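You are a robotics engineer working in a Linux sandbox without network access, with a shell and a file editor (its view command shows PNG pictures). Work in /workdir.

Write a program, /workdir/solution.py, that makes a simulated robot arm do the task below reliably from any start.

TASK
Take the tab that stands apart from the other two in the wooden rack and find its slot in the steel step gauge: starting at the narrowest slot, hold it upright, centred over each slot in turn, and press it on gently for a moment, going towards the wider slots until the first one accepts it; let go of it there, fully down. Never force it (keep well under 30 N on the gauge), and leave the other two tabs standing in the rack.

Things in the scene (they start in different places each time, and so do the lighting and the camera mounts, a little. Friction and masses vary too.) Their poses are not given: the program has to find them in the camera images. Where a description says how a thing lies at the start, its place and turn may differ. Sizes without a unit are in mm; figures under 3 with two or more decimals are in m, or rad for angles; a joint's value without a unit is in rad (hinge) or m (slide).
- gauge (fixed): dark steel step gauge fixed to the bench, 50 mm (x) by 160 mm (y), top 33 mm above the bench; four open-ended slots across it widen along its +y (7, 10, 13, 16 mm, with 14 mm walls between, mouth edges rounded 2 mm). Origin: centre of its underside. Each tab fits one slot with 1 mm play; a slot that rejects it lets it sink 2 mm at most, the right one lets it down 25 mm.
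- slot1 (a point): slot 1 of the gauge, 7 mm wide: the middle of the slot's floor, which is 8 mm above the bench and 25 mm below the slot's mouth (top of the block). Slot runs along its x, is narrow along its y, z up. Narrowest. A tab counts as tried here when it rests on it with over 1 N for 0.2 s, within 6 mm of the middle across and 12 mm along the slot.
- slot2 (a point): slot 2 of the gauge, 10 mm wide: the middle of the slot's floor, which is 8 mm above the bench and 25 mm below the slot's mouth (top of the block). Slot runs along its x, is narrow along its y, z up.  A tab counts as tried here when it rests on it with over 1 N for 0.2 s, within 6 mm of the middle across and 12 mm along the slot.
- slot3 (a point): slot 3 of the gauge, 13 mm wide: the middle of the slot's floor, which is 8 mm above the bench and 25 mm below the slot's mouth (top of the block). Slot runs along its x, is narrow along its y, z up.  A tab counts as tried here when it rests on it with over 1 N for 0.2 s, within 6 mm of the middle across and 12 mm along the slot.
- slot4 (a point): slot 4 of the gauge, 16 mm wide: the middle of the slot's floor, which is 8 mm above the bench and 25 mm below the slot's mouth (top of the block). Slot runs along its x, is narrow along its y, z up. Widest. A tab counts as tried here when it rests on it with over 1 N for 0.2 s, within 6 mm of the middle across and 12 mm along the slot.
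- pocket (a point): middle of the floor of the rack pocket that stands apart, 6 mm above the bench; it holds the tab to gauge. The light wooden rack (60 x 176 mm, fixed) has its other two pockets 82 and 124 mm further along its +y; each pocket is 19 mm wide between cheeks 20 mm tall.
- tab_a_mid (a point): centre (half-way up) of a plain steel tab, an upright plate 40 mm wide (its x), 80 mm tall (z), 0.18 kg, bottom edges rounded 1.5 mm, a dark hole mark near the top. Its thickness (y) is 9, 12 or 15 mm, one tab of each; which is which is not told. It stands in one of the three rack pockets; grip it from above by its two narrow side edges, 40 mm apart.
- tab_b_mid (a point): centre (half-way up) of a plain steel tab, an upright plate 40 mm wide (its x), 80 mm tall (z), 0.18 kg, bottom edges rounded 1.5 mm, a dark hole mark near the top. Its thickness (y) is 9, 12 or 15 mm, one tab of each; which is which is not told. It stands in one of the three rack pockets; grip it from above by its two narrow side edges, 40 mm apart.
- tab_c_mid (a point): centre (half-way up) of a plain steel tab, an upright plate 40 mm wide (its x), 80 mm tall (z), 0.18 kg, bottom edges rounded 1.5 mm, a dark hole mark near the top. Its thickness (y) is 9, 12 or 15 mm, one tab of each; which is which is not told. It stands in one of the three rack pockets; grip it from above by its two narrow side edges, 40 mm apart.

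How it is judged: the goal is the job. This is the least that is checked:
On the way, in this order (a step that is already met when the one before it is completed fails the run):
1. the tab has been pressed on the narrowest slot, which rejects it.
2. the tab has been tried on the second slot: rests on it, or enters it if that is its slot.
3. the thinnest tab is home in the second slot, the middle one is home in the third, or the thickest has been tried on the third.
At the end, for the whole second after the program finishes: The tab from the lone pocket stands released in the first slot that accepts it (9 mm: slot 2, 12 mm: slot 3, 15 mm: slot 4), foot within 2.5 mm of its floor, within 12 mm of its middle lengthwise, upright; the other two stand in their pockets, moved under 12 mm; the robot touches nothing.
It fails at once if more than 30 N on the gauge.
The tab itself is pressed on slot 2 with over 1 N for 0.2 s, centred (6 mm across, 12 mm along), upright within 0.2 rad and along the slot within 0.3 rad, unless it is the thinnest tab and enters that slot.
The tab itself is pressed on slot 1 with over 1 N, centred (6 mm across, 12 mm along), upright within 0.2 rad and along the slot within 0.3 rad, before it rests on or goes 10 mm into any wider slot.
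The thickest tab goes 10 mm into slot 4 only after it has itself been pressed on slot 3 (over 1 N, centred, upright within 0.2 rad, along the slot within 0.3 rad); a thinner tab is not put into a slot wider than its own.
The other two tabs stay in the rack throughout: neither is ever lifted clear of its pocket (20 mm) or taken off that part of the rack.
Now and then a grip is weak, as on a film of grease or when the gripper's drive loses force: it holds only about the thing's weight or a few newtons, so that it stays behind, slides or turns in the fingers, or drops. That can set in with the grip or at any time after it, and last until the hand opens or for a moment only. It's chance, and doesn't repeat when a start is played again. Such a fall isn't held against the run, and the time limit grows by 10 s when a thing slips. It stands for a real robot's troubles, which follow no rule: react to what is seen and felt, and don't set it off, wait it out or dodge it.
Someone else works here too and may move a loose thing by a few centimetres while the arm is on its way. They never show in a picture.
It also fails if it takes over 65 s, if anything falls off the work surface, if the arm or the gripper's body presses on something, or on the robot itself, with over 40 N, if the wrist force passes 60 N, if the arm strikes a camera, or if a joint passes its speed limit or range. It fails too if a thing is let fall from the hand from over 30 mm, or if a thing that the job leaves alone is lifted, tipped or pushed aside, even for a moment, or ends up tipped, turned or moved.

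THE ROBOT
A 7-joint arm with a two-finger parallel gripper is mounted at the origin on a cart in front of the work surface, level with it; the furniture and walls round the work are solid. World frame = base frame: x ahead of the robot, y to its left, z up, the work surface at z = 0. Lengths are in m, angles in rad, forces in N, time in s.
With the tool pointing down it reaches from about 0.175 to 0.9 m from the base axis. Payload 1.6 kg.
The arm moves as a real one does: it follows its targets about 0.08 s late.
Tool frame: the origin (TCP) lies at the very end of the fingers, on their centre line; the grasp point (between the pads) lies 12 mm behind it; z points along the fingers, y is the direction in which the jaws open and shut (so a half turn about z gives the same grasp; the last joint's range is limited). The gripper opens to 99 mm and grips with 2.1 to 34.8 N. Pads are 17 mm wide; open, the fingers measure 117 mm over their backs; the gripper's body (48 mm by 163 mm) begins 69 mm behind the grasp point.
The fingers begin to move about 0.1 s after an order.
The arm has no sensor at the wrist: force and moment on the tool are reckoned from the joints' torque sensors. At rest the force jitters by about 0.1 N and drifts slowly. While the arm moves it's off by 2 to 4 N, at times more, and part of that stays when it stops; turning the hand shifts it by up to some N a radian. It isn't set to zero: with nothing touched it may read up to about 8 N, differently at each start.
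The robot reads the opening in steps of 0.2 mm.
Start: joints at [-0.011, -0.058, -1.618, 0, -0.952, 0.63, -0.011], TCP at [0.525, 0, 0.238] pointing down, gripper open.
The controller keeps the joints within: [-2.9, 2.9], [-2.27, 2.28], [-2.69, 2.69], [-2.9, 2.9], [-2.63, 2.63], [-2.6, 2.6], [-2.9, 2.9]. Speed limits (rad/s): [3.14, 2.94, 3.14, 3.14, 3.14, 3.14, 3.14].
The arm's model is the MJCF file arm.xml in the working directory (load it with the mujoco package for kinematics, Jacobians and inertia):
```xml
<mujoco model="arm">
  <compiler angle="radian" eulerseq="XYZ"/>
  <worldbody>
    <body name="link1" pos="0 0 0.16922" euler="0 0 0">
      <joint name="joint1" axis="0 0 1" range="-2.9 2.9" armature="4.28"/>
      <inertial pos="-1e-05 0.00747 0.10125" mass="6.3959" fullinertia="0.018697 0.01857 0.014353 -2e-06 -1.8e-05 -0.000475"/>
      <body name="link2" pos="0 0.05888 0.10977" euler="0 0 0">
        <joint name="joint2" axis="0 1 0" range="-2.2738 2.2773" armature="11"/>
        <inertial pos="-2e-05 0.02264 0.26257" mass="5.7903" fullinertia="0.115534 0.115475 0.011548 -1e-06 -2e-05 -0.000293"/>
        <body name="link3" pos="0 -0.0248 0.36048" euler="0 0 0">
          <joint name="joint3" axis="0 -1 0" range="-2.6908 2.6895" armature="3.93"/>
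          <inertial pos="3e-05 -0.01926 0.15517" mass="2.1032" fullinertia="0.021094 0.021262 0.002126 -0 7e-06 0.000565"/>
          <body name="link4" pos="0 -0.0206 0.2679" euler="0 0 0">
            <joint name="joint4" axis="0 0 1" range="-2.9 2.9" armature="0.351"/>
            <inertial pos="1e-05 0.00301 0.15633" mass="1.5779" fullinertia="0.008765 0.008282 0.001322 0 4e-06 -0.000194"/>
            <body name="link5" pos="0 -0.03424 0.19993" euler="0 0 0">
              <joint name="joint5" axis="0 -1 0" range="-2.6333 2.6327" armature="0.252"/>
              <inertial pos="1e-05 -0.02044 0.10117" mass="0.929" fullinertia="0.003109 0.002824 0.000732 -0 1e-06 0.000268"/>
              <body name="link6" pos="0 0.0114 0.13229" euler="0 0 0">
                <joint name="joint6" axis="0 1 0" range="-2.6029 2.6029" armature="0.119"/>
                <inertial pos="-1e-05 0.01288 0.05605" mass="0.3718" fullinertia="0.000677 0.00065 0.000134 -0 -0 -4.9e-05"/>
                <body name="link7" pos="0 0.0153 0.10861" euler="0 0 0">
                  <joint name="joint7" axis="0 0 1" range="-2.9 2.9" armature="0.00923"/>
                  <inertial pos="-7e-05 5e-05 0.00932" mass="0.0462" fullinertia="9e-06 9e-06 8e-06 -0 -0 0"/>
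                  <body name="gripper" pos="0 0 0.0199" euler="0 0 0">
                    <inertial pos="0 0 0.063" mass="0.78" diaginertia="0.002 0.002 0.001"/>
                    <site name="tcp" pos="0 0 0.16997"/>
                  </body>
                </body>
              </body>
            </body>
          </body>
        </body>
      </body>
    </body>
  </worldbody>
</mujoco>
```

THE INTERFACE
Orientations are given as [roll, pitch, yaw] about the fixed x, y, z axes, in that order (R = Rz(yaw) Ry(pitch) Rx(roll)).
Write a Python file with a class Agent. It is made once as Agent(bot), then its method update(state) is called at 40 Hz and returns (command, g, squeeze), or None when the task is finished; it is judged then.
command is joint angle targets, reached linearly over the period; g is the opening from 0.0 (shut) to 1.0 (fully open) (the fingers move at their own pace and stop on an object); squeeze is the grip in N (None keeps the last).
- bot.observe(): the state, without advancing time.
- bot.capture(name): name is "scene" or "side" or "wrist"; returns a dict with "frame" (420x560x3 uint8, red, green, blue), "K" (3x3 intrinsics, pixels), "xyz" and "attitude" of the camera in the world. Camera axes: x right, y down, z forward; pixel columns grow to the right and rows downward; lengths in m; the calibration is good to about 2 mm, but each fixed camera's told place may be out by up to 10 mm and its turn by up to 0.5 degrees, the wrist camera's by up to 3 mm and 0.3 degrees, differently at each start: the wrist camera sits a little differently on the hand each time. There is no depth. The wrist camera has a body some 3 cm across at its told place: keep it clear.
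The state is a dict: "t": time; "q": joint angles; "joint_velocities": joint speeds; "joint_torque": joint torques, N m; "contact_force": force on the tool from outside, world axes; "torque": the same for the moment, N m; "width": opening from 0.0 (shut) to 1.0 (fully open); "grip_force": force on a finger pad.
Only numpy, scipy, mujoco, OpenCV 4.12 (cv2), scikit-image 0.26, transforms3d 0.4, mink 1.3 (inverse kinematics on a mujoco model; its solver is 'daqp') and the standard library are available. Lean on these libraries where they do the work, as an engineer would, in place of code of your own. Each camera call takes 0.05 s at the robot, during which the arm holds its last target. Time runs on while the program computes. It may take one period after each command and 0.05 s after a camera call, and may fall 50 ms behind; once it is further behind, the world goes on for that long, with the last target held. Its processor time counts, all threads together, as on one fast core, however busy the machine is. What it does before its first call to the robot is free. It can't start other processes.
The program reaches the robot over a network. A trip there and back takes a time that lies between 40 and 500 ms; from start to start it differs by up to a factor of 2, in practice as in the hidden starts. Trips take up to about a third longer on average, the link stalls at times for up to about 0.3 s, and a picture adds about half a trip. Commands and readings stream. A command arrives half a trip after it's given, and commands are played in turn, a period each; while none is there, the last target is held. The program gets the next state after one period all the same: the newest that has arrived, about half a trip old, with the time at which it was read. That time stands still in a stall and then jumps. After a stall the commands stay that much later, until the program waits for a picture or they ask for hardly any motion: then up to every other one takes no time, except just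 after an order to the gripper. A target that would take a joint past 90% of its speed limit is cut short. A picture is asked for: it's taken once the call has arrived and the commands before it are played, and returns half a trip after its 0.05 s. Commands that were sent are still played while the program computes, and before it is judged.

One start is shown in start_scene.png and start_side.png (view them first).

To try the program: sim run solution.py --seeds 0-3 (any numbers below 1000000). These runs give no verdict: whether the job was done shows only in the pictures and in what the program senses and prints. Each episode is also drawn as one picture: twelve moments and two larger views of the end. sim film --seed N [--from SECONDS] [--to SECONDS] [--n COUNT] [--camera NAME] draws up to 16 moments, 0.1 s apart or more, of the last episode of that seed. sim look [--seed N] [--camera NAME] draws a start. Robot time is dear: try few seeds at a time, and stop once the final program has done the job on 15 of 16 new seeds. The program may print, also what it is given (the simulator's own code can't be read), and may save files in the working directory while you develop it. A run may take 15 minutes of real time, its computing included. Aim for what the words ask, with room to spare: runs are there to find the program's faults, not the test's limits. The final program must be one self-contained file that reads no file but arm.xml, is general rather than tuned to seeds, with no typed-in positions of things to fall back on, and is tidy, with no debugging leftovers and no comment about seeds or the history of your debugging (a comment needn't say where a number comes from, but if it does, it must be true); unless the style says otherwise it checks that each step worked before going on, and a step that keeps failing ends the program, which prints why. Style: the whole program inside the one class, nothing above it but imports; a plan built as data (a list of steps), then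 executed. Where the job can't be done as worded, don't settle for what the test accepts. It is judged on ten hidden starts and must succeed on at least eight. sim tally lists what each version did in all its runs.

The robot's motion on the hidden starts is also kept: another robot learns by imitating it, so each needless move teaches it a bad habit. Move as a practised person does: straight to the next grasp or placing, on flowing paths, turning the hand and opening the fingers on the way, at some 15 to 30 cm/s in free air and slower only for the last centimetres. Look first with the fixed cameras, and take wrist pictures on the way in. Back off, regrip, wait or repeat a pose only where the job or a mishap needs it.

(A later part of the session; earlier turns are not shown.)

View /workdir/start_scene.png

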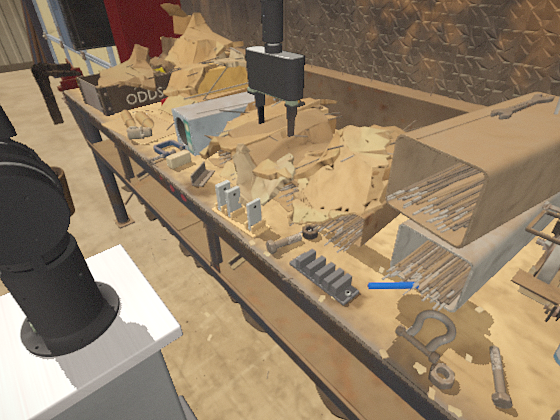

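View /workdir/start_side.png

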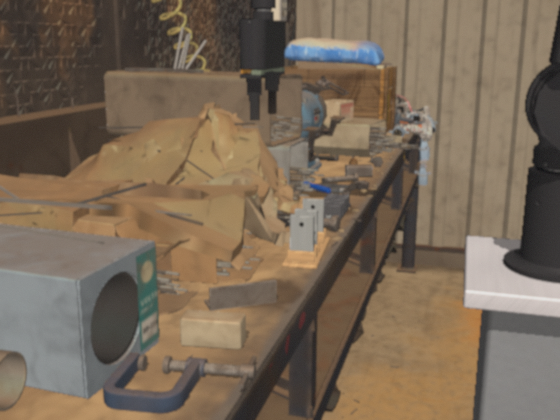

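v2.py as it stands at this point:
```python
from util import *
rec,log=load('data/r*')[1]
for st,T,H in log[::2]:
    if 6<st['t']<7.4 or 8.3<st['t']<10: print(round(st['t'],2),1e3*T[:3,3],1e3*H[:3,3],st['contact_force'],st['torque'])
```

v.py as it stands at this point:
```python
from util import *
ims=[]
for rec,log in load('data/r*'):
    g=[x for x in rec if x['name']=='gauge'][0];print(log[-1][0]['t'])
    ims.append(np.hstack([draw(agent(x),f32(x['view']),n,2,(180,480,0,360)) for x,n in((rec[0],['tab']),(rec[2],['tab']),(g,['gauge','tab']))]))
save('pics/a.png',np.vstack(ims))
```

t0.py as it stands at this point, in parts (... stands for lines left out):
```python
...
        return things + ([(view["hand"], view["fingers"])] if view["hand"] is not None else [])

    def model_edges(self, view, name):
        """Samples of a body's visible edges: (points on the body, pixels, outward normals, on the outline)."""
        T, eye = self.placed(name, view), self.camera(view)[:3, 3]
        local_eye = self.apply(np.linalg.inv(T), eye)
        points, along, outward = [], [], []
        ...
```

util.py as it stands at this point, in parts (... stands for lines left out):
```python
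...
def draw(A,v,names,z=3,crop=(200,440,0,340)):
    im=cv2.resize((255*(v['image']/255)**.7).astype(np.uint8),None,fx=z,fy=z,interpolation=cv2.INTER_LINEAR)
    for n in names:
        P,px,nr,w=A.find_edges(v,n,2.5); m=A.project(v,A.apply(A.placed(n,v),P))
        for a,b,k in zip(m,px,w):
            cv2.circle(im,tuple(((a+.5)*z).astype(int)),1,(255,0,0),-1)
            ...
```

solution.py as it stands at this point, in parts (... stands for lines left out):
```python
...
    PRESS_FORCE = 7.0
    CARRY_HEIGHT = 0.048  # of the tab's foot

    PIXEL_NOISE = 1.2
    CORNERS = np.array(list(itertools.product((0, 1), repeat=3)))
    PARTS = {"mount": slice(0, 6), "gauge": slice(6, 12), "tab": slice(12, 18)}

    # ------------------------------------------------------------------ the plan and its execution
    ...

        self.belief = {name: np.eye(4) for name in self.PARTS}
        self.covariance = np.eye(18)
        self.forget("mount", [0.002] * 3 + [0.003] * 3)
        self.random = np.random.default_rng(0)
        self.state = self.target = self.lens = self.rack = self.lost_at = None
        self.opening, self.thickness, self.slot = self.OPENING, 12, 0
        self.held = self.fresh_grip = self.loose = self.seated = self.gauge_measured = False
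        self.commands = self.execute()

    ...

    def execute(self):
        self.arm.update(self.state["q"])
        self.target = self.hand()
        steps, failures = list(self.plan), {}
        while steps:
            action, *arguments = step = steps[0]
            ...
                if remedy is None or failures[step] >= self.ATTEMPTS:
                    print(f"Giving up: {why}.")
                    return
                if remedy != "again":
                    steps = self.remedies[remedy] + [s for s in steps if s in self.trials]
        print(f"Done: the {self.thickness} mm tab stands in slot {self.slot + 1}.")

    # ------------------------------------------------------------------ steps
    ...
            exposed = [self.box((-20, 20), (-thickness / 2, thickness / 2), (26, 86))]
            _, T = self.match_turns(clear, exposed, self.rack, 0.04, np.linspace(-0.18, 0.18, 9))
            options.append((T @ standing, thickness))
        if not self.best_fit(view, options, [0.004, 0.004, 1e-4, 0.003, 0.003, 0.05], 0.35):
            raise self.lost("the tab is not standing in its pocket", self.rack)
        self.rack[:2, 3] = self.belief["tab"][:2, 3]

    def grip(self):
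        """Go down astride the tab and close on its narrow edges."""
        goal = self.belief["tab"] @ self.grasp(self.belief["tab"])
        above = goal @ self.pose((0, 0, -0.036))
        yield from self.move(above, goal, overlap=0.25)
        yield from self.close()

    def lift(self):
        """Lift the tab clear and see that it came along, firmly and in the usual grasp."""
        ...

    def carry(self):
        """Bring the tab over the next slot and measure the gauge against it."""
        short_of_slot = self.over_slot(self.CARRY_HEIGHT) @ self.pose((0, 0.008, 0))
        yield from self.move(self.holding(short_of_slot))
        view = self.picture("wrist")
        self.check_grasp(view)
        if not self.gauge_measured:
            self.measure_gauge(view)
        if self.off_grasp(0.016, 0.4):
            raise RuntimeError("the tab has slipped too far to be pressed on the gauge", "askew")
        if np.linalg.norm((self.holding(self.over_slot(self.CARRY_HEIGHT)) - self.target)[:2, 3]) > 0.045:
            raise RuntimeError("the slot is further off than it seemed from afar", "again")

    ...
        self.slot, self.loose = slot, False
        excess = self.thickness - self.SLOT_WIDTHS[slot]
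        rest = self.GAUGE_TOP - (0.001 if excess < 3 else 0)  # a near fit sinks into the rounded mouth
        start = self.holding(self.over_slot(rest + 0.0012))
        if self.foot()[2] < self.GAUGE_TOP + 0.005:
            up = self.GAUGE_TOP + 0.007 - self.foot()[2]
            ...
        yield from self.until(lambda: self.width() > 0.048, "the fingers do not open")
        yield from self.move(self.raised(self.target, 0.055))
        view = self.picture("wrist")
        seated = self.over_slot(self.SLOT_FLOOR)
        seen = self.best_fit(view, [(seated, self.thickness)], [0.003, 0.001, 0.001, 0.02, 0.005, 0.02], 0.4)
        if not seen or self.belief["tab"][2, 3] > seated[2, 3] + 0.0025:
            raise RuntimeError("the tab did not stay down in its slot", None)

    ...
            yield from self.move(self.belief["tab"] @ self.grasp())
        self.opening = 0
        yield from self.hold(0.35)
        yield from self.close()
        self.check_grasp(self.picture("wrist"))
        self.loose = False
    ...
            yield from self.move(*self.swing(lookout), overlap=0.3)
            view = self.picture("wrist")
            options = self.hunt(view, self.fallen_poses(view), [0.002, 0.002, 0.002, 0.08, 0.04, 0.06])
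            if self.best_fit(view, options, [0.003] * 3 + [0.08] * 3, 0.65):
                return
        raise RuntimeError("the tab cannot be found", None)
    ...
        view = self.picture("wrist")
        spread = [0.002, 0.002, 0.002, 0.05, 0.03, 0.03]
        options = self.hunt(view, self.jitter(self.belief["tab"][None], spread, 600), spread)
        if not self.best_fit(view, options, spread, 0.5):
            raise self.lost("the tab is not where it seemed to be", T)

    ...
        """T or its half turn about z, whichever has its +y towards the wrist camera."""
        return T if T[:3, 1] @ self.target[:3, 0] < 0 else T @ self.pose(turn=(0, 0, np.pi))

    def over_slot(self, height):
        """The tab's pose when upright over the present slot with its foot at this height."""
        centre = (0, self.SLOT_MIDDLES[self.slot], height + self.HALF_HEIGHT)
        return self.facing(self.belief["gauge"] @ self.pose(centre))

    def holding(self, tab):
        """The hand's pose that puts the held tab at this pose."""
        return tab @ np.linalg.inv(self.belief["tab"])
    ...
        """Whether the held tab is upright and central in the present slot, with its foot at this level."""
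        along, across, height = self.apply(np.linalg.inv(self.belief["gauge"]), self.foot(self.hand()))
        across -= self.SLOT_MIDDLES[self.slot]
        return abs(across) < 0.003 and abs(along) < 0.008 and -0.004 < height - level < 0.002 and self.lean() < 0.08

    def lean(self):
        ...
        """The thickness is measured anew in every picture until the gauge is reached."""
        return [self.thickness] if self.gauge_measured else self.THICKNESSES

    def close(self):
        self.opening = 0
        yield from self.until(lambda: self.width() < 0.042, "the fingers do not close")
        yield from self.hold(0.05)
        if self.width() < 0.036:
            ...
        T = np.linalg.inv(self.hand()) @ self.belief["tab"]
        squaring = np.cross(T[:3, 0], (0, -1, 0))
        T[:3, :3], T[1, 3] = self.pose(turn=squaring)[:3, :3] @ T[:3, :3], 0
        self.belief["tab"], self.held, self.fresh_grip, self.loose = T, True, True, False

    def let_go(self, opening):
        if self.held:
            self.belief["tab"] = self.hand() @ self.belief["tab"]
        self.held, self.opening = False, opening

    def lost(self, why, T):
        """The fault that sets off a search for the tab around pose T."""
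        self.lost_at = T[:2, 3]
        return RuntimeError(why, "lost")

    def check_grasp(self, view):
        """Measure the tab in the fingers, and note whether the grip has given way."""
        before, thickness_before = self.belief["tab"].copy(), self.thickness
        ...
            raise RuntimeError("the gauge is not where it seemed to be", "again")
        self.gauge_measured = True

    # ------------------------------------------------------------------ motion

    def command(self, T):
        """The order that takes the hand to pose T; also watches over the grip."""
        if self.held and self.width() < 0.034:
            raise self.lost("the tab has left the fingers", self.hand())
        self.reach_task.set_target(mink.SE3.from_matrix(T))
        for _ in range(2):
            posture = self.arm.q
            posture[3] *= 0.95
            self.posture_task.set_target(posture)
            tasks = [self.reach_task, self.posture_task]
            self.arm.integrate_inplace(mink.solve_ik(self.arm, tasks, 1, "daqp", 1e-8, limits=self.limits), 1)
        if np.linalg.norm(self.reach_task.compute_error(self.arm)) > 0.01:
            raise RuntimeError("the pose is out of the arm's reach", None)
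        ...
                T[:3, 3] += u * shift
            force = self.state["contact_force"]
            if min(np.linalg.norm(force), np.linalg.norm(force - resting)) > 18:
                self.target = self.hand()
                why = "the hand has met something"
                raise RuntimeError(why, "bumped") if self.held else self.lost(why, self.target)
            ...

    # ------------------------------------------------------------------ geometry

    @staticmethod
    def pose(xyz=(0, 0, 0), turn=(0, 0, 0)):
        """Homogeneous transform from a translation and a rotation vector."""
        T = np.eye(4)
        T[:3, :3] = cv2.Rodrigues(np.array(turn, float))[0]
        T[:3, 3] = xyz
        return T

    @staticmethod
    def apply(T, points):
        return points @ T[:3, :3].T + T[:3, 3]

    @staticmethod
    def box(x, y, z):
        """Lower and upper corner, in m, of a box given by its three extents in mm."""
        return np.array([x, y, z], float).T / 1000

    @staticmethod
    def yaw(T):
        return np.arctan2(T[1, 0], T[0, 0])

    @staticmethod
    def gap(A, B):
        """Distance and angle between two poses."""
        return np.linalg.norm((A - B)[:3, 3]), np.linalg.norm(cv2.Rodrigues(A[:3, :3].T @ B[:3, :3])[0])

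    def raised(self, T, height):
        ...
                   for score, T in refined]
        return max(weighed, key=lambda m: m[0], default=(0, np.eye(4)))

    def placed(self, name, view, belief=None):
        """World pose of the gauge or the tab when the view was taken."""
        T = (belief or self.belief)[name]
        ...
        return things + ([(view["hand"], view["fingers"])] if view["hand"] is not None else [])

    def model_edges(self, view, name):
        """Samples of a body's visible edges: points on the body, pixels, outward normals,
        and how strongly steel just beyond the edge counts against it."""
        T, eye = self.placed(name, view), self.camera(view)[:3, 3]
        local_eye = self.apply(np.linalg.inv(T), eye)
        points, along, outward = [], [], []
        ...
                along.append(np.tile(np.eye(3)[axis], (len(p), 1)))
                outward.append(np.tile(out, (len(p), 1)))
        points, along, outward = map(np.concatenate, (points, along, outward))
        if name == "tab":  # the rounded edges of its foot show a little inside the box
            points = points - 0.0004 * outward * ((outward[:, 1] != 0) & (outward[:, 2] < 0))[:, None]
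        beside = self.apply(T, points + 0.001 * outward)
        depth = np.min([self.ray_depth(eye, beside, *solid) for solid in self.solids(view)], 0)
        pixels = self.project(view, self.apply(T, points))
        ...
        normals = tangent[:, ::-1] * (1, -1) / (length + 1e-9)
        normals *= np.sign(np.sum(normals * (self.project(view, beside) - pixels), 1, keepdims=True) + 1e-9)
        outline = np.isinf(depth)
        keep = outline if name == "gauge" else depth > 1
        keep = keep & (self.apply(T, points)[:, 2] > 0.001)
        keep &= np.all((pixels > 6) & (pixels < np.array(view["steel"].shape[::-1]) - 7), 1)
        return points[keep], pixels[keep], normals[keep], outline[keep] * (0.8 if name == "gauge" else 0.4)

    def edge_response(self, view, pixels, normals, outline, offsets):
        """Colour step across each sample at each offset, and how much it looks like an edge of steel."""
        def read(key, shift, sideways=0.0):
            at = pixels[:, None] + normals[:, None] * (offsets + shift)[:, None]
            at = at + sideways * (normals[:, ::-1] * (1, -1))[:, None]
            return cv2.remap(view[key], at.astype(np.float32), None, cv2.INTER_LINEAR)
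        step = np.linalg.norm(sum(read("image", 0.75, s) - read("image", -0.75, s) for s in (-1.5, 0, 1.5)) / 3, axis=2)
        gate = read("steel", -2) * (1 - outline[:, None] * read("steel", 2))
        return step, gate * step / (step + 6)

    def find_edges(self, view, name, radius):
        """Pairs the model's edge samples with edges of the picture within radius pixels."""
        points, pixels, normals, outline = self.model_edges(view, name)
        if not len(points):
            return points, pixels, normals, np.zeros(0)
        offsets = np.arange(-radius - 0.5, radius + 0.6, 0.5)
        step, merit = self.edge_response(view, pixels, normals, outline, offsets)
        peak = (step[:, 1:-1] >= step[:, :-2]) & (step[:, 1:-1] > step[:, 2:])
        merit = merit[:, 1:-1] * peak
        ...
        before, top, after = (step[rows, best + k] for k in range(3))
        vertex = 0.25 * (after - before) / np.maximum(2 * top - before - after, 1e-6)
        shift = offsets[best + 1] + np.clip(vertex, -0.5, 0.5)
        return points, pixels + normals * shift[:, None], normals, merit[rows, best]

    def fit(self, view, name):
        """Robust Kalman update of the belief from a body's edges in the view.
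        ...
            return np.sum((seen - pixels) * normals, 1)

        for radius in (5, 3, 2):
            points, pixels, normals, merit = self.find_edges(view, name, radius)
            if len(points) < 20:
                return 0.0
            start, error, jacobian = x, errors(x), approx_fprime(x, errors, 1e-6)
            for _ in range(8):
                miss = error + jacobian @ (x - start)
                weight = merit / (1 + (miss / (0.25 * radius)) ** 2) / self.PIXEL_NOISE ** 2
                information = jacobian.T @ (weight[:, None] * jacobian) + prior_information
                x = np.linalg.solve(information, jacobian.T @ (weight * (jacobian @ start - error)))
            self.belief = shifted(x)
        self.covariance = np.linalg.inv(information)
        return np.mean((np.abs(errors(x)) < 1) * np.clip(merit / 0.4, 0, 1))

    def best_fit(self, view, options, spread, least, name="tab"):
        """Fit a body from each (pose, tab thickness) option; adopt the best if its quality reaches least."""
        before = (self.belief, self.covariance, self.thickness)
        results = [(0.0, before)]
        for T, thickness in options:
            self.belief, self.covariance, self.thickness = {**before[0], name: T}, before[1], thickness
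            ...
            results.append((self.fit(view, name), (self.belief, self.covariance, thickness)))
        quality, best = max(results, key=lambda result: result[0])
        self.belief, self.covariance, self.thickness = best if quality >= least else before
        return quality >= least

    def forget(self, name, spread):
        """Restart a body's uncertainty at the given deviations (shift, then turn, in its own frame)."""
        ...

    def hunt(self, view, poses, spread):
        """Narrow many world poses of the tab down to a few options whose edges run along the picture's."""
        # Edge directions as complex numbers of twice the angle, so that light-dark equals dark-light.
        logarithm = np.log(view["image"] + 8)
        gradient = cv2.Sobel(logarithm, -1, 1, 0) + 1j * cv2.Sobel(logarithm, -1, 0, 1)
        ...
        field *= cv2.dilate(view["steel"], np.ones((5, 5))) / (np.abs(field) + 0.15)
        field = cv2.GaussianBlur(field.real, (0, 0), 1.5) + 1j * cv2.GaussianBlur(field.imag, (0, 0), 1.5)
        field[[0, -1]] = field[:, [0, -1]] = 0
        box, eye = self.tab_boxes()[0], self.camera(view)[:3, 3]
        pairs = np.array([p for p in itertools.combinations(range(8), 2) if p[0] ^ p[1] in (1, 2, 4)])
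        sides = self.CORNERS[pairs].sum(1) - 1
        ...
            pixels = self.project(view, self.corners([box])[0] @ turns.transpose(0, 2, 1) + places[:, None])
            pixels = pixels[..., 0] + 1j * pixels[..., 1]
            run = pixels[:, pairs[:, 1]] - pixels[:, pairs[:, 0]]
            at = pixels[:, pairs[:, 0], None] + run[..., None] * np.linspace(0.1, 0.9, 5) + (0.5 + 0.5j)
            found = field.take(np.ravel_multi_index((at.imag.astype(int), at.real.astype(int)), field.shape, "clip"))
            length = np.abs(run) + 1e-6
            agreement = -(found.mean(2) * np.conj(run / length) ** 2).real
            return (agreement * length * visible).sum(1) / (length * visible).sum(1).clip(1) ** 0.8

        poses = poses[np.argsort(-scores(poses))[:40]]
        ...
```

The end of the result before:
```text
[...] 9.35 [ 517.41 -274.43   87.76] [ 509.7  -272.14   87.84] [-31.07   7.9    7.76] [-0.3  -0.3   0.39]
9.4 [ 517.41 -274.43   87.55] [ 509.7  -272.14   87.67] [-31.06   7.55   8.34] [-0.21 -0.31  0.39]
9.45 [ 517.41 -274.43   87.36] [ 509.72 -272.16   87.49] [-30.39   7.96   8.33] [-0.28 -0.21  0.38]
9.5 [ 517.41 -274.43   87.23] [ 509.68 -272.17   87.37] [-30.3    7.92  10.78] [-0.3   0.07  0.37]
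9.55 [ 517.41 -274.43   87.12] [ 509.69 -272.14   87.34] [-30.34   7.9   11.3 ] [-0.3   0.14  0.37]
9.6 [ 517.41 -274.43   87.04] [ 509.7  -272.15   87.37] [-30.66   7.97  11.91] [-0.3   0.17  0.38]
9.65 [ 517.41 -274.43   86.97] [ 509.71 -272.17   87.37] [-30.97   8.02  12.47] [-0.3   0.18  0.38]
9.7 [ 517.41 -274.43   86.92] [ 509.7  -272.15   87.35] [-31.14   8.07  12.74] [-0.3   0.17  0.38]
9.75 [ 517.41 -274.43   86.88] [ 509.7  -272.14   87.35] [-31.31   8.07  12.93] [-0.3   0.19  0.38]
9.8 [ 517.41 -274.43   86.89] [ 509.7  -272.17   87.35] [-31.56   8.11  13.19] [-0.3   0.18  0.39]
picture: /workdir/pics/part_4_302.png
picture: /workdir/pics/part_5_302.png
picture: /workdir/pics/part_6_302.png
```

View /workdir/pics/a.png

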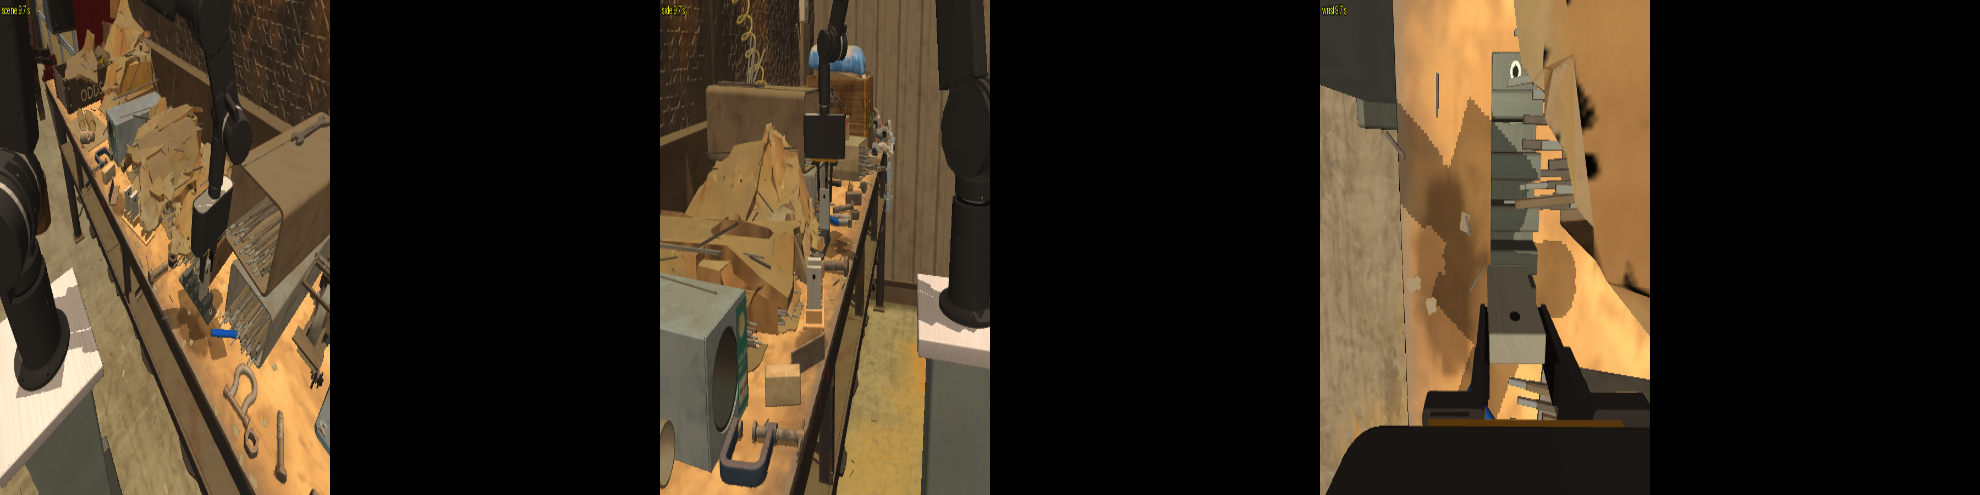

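```bash
cd /workdir; cat > v2.py <<'E'
from util import *
import glob
D=load('data/s*'); d=[x for x in D if abs(x['scene']['xyz'][0]-.04236623)<1e-5][0]; c=d['scene']
for n,uv in dict(TL=(398,138),BL=(387,200),TR=(488,178),BR=(465,247),lowTL=(400,228),lowBL=(388,268),lowTR=(470,270),lowBR=(457,308)).items():
    print(n,[np.round(back(c,uv,z)[:2],3).tolist() for z in ((.24,.27,.3) if n[0]=='T' else (.11,.13,.15) if 'lowB' not in n else (0,))])
save('pics/a.png',cv2.resize(c['frame'][100:340,340:560],None,fx=4,fy=4))
o=[]
for f in sorted(glob.glob('old/r*')+glob.glob('data/r*')):
    try: rec,log=pickle.load(open(f,'rb'))
    except Exception: continue
    g=[x for x in rec if x['name']=='gauge']
    if not g: continue
    g=g[0];o.append(np.round(1e3*np.r_[g['belief']['gauge'][:2,3],(g['belief']['gauge']-g['pre'][0]['gauge'])[:2,3],(rec[0]['belief']['tab']-rec[0]['view']['hand'])[:2,3]]))
print(np.array(sorted({tuple(np.round(x[:2]/8)):tuple(x) for x in o}.values())))
E
python v2.py
```

View /workdir/pics/a.png

```text
TL [[0.643, -0.252], [0.586, -0.286], [0.529, -0.321]]
BL [[0.609, -0.274], [0.584, -0.289], [0.558, -0.305]]
TR [[0.623, -0.446], [0.568, -0.463], [0.513, -0.479]]
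BR [[0.593, -0.46], [0.568, -0.468], [0.543, -0.475]]
lowTL [[0.55, -0.35], [0.527, -0.362], [0.504, -0.374]]
lowBL [[0.542, -0.348]]
lowTR [[0.544, -0.495], [0.522, -0.5], [0.499, -0.506]]
lowBR [[0.555, -0.497]]
[[ 431. -235.   -8.   -2.   -6.   -1.]
 [ 436. -236.   -0.   -9.    1.  -17.]
 [ 445. -240.   -8.    2.   -8.    5.]
 [ 450. -187.   -8.  -12.   -6.  -16.]
 [ 452. -328.  -16.    4.   -9.    3.]
 [ 452. -310.   -8.   -1.  -10.   -7.]
 [ 461. -292.    4.   -3.   14.    2.]
 [ 463. -293.    9.   -2.   13.    2.]
 [ 465. -348.   -2.    3.   -4.   -3.]
 [ 465. -302.    1.   -7.   -1.  -16.]
 [ 467. -272.  -10.   -4.  -12.  -13.]
 [ 468. -315.    8.    0.   14.    5.]
 [ 470. -188.   -5.   -6.   -8.   -5.]
 [ 471. -275.   -8.    7.   -9.    1.]
 [ 471. -227.   -4.   10.   -2.    9.]
 [ 483. -279.    2.    9.   -4.    7.]
 [ 485. -183.   -2.    1.    4.   -1.]
 [ 489. -326.   -7.   -7.  -10.  -15.]
 [ 494. -326.  -10.   -8.  -14.  -14.]
 [ 496. -227.    6.    3.    5.    0.]
 [ 501. -215.    0.    5.    7.    9.]
 [ 503. -322.   -5.   -5.   -3.   -7.]
 [ 516. -235.    6.   -1.    6.    4.]
 [ 538. -209.    0.    0.  -15.   -9.]]
```

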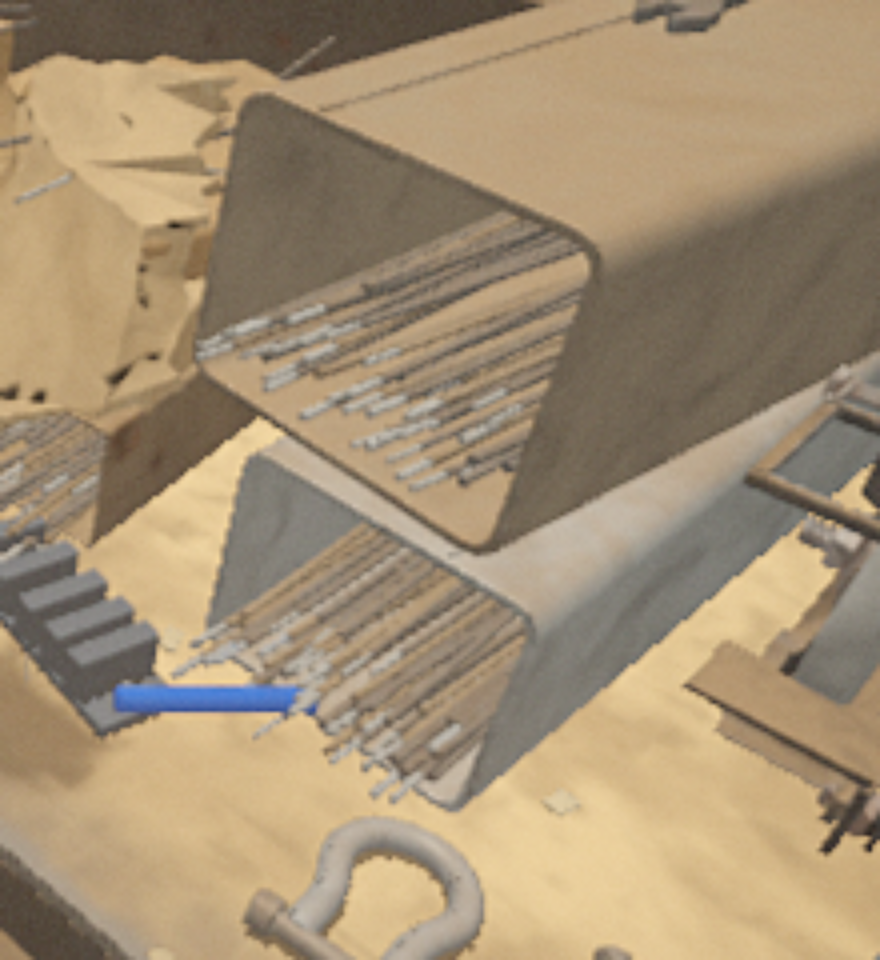

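```bash
cd /workdir; cp solution.py sol_v1.txt; python - <<'E'
s=open('solution.py').read()
def rep(a,b):
    global s
    assert s.count(a)==1,a
    s=s.replace(a,b)
def between(a,b,new):
    global s
    i=s.index(a);j=s.index(b,i);s=s[:i]+new+s[j:]
rep('''        self.forget("mount", [0.002] * 3 + [0.003] * 3)
''','''        self.forget("mount", self.MOUNT_SPREAD)
''')
rep('''    PIXEL_NOISE = 1.2
''','''    PIXEL_NOISE = 1.2
    MOUNT_SPREAD = (0.002, 0.002, 0.003, 0.003, 0.003, 0.003)
''')
rep("self.rack = self.lost_at = None","self.rack = self.lost_at = self.free_force = None")
rep("self.opening, self.thickness, self.slot = self.OPENING, 12, 0","self.opening, self.thickness, self.slot, self.aside = self.OPENING, 12, 0, 0.0")
rep("self.held = self.fresh_grip = self.loose","self.held = self.loose")
# approach
rep('''        self.rack[:2, 3] = self.belief["tab"][:2, 3]
''','''        error = (self.belief["tab"] - self.rack)[:2, 3]
        self.rack[:2, 3] += error
        if not self.gauge_measured:  # the scene camera is out by much the same at the gauge
            self.belief["gauge"][:2, 3] += 0.7 * np.clip(error, -0.015, 0.015)
        self.forget("mount", self.MOUNT_SPREAD)  # the tab between the fingers will show it better
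''')
rep('''        yield from self.close()
        self.check_grasp(self.picture("wrist"))
        self.loose = False
''','''        yield from self.close()
''')
rep('''        short_of_slot = self.over_slot(self.CARRY_HEIGHT) @ self.pose((0, 0.008, 0))
        yield from self.move(self.holding(short_of_slot))
        view = self.picture("wrist")
''','''        # Stopping short, on the robot's side, keeps the hand's long body off whatever stands behind the gauge.
        goal = self.over_slot(self.CARRY_HEIGHT, self.aside or 0.015) @ self.pose((0, 0.008, 0))
        self.free_force = None
        yield from self.move(self.holding(goal))
        view = self.picture("wrist")
        self.free_force = self.state["contact_force"]
''')
rep('''        if np.linalg.norm((self.holding(self.over_slot(self.CARRY_HEIGHT)) - self.target)[:2, 3]) > 0.045:''','''        if np.linalg.norm((self.over_slot(0) - goal)[:2, 3]) > 0.055:''')
rep("start = self.holding(self.over_slot(rest + 0.0012))","start = self.holding(self.over_slot(rest + 0.0012, self.aside))")
rep("seated = self.over_slot(self.SLOT_FLOOR)\n","seated = self.over_slot(self.SLOT_FLOOR, self.aside)\n")
between("    def over_slot","    def holding",'''    def inward(self):
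        """The direction along the slots that points towards the robot."""
        along, place = self.belief["gauge"][:3, 0], self.belief["gauge"][:3, 3]
        return -np.sign(along @ place) * along

    def over_slot(self, height, inward=0.0):
        """The tab's pose when upright over the present slot with its foot at this height."""
        centre = (0, self.SLOT_MIDDLES[self.slot], height + self.HALF_HEIGHT)
        return self.facing(self.pose(inward * self.inward()) @ self.belief["gauge"] @ self.pose(centre))

''')
rep("abs(along) < 0.008","abs(along) < 0.011")
rep('''            raise self.lost("the tab has left the fingers", self.hand())
''','''            raise self.lost("the tab has left the fingers", self.hand())
        if self.held and self.free_force is not None and not self.aside:
            if (self.state["contact_force"] - self.free_force) @ self.inward() > 9:
                self.aside = 0.009
                yield_to = self.pose(0.002 * self.inward()) @ self.hand()
                self.target = yield_to
                raise RuntimeError("the hand brushes something behind the gauge: giving way along the slot", "again")
'''.replace('''                yield_to = self.pose(0.002 * self.inward()) @ self.hand()
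                self.target = yield_to
''','''                self.target = self.hand()
'''))
rep("also watches over the grip.","also watches the grip and the hand's clearance.")
rep('''        self.held, self.opening = False, opening
''','''        self.held, self.opening = False, opening
''')
rep('''                if remedy != "again":
''','''                if remedy != "again":
                    self.free_force = None
''')
rep('''        self.free_force = None
        yield from self.move(self.holding(goal))''','''        yield from self.move(self.holding(goal))''')
rep('''    def close(self):
''','''    def close(self):
        """Close on the tab and measure it between the fingers while it is still where it was."""
''')
between('''        self.belief["tab"], self.held, self.fresh_grip''',"    def let_go",'''        self.belief["tab"], self.held = T, True
        view = self.picture("wrist")
        known = np.sqrt(np.diag(self.covariance)[self.PARTS["tab"]])
        spread = [0.0003, 0.001, known[2] + 0.0001, known[3] + 0.002, 0.003, 0.003]
        # The camera may sit off to one side by more than a fit can draw in.
        self.best_fit(view, [(T @ self.pose((x, 0, 0)), self.thickness) for x in (-0.0025, 0, 0.0025)], spread, 0.5)
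        self.check_grasp(view, spread)
        self.loose = False

''')
between("    def check_grasp","    # ------------------------------------------------------------------ motion",'''    def check_grasp(self, view, spread=(0.0003, 0.0002, 0.0015, 0.004, 0.003, 0.003)):
        """Measure the tab in the fingers, and note whether the grip has given way.

        The usual spread expects a tab that moves at all to slide lengthwise."""
        # Whatever its thickness, the face that the camera sees stays where it was.
        starts = {thickness: self.belief["tab"] @ self.pose((0, (self.thickness - thickness) / 2000, 0))
                  for thickness in self.possible_thicknesses()}
        quality = self.best_fit(view, [(T, thickness) for thickness, T in starts.items()], spread, 0.55)
        if quality < 0.85:
            spread = [0.0002, 0.001, 0.001, 0.03, 0.003, 0.003]
            slipped = self.hunt(view, view["hand"] @ self.slipped_poses(), spread)
            options = [(np.linalg.inv(view["hand"]) @ T, thickness) for T, thickness in slipped]
            if max(quality, self.best_fit(view, options, spread, max(quality + 0.08, 0.55) if quality >= 0.55 else 0.55)) < 0.55:
                raise self.lost("the tab is not to be seen in the fingers", view["hand"])
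        shift, turn = self.gap(starts[self.thickness], self.belief["tab"])
        self.loose |= shift > 0.002 or turn > 0.04 or self.state["grip_force"] < self.SQUEEZE / 2

    def measure_gauge(self, view):
        """Fit the gauge to a wrist picture, whichever way round it is and however much of it is covered."""
        field, rough, options = self.edge_field(view), self.belief["gauge"], []
        shifts = np.array(list(itertools.product(*[np.arange(-0.027, 0.028, 0.003)] * 2, [0])))
        for flip in (0, np.pi):
            self.belief["gauge"] = T = rough @ self.pose(turn=(0, 0, flip))
            points, _, normals, _ = (samples[::3] for samples in self.model_edges(view, "gauge"))
            found = []
            for turn in np.linspace(-0.24, 0.24, 13):
                turned = T @ self.pose(turn=(0, 0, turn))
                pixels = self.project(view, self.apply(turned, points) + shifts[:, None])
                scores = self.agreement(field, pixels @ (1, 1j), normals @ (1, 1j) * np.exp(-1j * turn)).sum(1)
                found.append((scores.max(), self.pose(shifts[scores.argmax()]) @ turned))
            options += [(T, self.thickness) for _, T in sorted(found, key=lambda f: -f[0])[:2]]
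        self.belief["gauge"] = rough
        if self.best_fit(view, options, [0.004, 0.004, 1e-4, 1e-4, 1e-4, 0.03], 0.25, "gauge") < 0.25:
            raise RuntimeError("the gauge is not where it seemed to be", "again")
        self.gauge_measured = True

'''.replace('''            if max(quality, self.best_fit(view, options, spread, max(quality + 0.08, 0.55) if quality >= 0.55 else 0.55)) < 0.55:
''','''            least = quality + 0.08 if quality >= 0.55 else 0.55
            if max(quality, self.best_fit(view, options, spread, least)) < 0.55:
'''))
rep("        return quality >= least\n","        return quality\n")
rep('''adopt the best if its quality reaches least."""''','''adopt the best if its quality reaches least.

        Returns that quality."""''')
rep("if not self.best_fit(view, options, [0.004, 0.004, 1e-4, 0.003, 0.003, 0.05], 0.35):","if self.best_fit(view, options, [0.004, 0.004, 1e-4, 0.003, 0.003, 0.05], 0.35) < 0.35:")
rep('''        seen = self.best_fit(view, [(seated, self.thickness)], [0.003, 0.001, 0.001, 0.02, 0.005, 0.02], 0.4)
        if not seen or''','''        quality = self.best_fit(view, [(seated, self.thickness)], [0.003, 0.001, 0.001, 0.02, 0.005, 0.02], 0.4)
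        if quality < 0.4 or''')
rep("[0.08] * 3, 0.65):","[0.08] * 3, 0.65) >= 0.65:")
rep("if not self.best_fit(view, options, spread, 0.5):","if self.best_fit(view, options, spread, 0.5) < 0.5:")
# edges
between('''        """Samples of a body's visible edges''','''        T, eye = self.placed(name''','''        """Samples of a body's visible edges: (points on the body, pixels, outward normals, on the outline)."""
''')
between('''        if name == "tab":  # the rounded''','''        beside = self''','''        # The tab's foot and the slots' mouths are rounded: their edges show a little inside the boxes.
        end = -1 if name == "tab" else 1
        rounded = (outward[:, 1] != 0) & (outward[:, 2] == end) & (points[:, 2] * end > 0.03)
        points = points - 0.0004 * outward * rounded[:, None]
''')
rep('''        keep = outline if name == "gauge" else depth > 1
        keep = keep & (self.apply(T, points)[:, 2] > 0.001)
''','''        keep = (depth > 1) & (outline | rounded | (name == "tab")) & (self.apply(T, points)[:, 2] > 0.001)
''')
rep('''outline[keep] * (0.8 if name == "gauge" else 0.4)''','''outline[keep]''')
rep('''    def edge_response(self, view, pixels, normals, outline, offsets):
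        """Colour step across each sample at each offset, and how much it looks like an edge of steel."""''','''    def edge_response(self, view, pixels, normals, doubt, offsets):
        """Colour step across each sample at each offset, and how much it looks like an edge of steel.

        Doubt is how strongly more steel just beyond the edge counts against it."""''')
rep("(1 - outline[:, None] * read","(1 - doubt[:, None] * read")
rep('''with edges of the picture within radius pixels."""''','''with edges of the picture within radius pixels.

        Returns (points on the body, pixels found, normals, merit of each find, trust in each sample)."""''')
rep('''            return points, pixels, normals, np.zeros(0)
''','''            return points, pixels, normals, np.zeros(0), np.zeros(0)
        trust = np.where(outline | (name == "tab"), 1, 0.2)  # inside the gauge's outline, edges shift with the light
''')
rep("self.edge_response(view, pixels, normals, outline, offsets)",'self.edge_response(view, pixels, normals, outline * (0.8 if name == "gauge" else 0.4), offsets)')
rep("normals, merit[rows, best]\n","normals, merit[rows, best], trust\n")
rep("points, pixels, normals, merit = self.find_edges","points, pixels, normals, merit, trust = self.find_edges")
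rep("weight = merit / (1","weight = trust * merit / (1")
rep("np.mean((np.abs(errors(x)) < 1) * np.clip(merit / 0.4, 0, 1))","np.average((np.abs(errors(x)) < 1) * np.clip(merit / 0.4, 0, 1), weights=trust)")
between("        # Edge directions as complex","        box, eye = self.tab_boxes()[0]",'''        field = self.edge_field(view)
''')
between("            at = pixels[:, pairs[:, 0], None]","            return (agreement",'''            at = pixels[:, pairs[:, 0], None] + run[..., None] * np.linspace(0.1, 0.9, 5)
            length = np.abs(run) + 1e-6
            agreement = self.agreement(field, at, (1j * run / length)[..., None]).mean(2)
''')
rep('''    def placed(self''','''    @staticmethod
    def edge_field(view):
        """Edge normals of steel as complex numbers of twice the angle, so that light-dark equals dark-light."""
        logarithm = np.log(view["image"] + 8)
        gradient = cv2.Sobel(logarithm, -1, 1, 0) + 1j * cv2.Sobel(logarithm, -1, 0, 1)
        field = (gradient ** 2).sum(2)
        field *= cv2.dilate(view["steel"], np.ones((5, 5))) / (np.abs(field) + 0.15)
        field = cv2.GaussianBlur(field.real, (0, 0), 1.5) + 1j * cv2.GaussianBlur(field.imag, (0, 0), 1.5)
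        field[[0, -1]] = field[:, [0, -1]] = 0
        return field

    @staticmethod
    def agreement(field, pixels, normals):
        """How well the edge field bears out edges at these pixels with these normals (both as complex numbers)."""
        at = np.ravel_multi_index(((pixels.imag + 0.5).astype(int), (pixels.real + 0.5).astype(int)), field.shape, "clip")
        return (field.take(at) * np.conj(normals) ** 2).real

    def placed(self''')
open('solution.py','w').write(s)
u=open('util.py').read().replace("P,px,nr,w=","P,px,nr,w,_=");open('util.py','w').write(u)
w=open('wrap.txt').read().replace("{s.qs} {q}","{s.qs} {'' if q>=least else 'NO'}");open('wrap.txt','w').write(w)
E
cat > v.py <<'E'
from util import *
import glob,time,solution
seen=set();rng=np.random.default_rng(0);ims=[]
class A2(solution.Agent):
    def fit(s,v,n): q=super().fit(v,n);s.qs.append(round(float(q),2));return q
for f in sorted(glob.glob('data/r*')+glob.glob('old/r*'))[:]:
    try: rec,log=pickle.load(open(f,'rb'))
    except Exception: continue
    g=[x for x in rec if x['name']=='gauge' and x['view'] is not None]
    if not g: continue
    g=g[0];k=tuple(np.round(g['pre'][0]['gauge'][:2,3],3))
    if k in seen or g['view']['hand'][2,3]<.095: continue
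    seen.add(k);out=[]
    for mode in (0,1):
        A=A2(None);A.qs=[];A.held=True;A.rack=g['rack'];b,A.covariance,A.thickness=g['pre'];A.belief=dict(b);v=f32(g['view'])
        if mode:
            P=A.project(v,A.apply(ref,np.array([[-.06,.1,.03],[.06,.1,.03],[.06,-.01,.03],[-.06,.06,.03]])))
            A.paint(v['steel'],[P],0.);A.paint(v['image'],[P],(150,120,80))
        t=time.time()
        try: A.measure_gauge(v)
        except RuntimeError: pass
        if not mode:
            ref=A.belief['gauge'];out.append(f"{pv(ref)[[0,1,5]]} {pv(np.linalg.inv(g['belief']['gauge'])@ref)[[0,1,5]]} {A.qs} {time.time()-t:.2f}")
            if ref[0,3]>.5: ims.append(draw(A,v,['gauge'],3,(220,420,0,300)))
        else: out.append(f"covered {pv(np.linalg.inv(ref)@A.belief['gauge'])[[0,1,5]]} {A.qs}")
    print(*out)
save('pics/a.png',np.hstack(ims[:3]))
E
python v.py
```

View /workdir/pics/a.png

```text
[ 517.3  -212.13    3.05] [-20.25  -3.41   3.05] [0.52, 0.52, 0.28, 0.31] 0.32 covered [-0.   -0.   -0.06] [0.37, 0.37, 0.27, 0.27]
[ 516.33 -235.21    1.29] [-0.    0.04 -0.07] [0.75, 0.75, 0.68, 0.67] 0.35 covered [   0.02   -8.84 -179.95] [0.46, 0.46, 0.47, 0.47]
[ 467.09 -272.59    5.46] [ 0.   -0.18 -0.04] [0.83, 0.41, 0.42, 0.51] 0.34 covered [-0.06 -0.13  0.23] [0.29, 0.41, 0.34, 0.34]
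[ 493.93 -326.41  -10.03] [-0.   -0.13  0.02] [0.89, 0.89, 0.52, 0.46] 0.33 covered [-0.06 -0.07  0.1 ] [0.45, 0.25, 0.35, 0.37]
[ 502.36 -322.41   -4.15] [ 0.   -0.04  0.05] [0.71, 0.7, 0.53, 0.53] 0.32 covered [ -0.16  -9.08 179.71] [0.36, 0.27, 0.35, 0.37]
[ 470.19 -188.2    -4.91] [ 0.   -0.04 -0.05] [0.75, 0.75, 0.5, 0.56] 0.32 covered [ -0.15  -8.54 179.94] [0.43, 0.42, 0.43, 0.42]
[ 483.31 -278.82  -13.26] [ 0.01 -0.18  0.05] [0.87, 0.87, 0.66, 0.67] 0.30 covered [ -0.03 -24.4   -0.01] [0.56, 0.61, 0.53, 0.53]
[ 463.1  -292.75  -13.02] [-0.03 -0.09  0.07] [0.89, 0.89, 0.74, 0.69] 0.33 covered [-0.03 -0.15  0.16] [0.52, 0.52, 0.5, 0.49]
[ 470.6  -276.19  -12.3 ] [ 0.05 -1.01  0.06] [0.77, 0.76, 0.83, 0.93] 0.22 covered [-0.13 -0.26  0.29] [0.11, 0.11, 0.48, 0.14]
[ 488.75 -325.88  -12.16] [ 0.   -0.12 -0.01] [0.71, 0.71, 0.89, 0.89] 0.32 covered [-0.09  0.02  0.09] [0.46, 0.45, 0.64, 0.65]
[ 463.15 -292.8   -13.01] [ 0.   -0.06  0.  ] [0.89, 0.89, 0.71, 0.71] 0.33 covered [  -0.11  -22.93 -179.92] [0.5, 0.49, 0.5, 0.39]
[ 484.73 -182.71   -6.98] [ 0.01 -0.16 -0.02] [0.75, 0.75, 0.6, 0.56] 0.30 covered [-0.04 -0.22  0.07] [0.51, 0.51, 0.47, 0.43]
[ 452.   -310.34   -9.41] [-0.   -0.07  0.08] [0.84, 0.84, 0.59, 0.59] 0.31 covered [ -0.26 -26.77  -0.59] [0.41, 0.51, 0.24, 0.23]
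[ 451.56 -328.21   -7.98] [ 0.01  0.07 -0.01] [0.8, 0.8, 0.46, 0.22] 0.33 covered [-0.05 -0.06  0.  ] [0.41, 0.41, 0.34, 0.19]
[ 431.42 -235.35    2.17] [ 0.01 -0.13  0.02] [0.91, 0.91, 0.6, 0.59] 0.33 covered [-0.09 -0.25  0.1 ] [0.49, 0.49, 0.4, 0.24]
[ 470.77 -227.23   -7.93] [ 0.04 -0.16  0.05] [0.79, 0.93, 0.58, 0.58] 0.29 covered [ -0.3  -26.86  -0.41] [0.28, 0.51, 0.42, 0.45]
```

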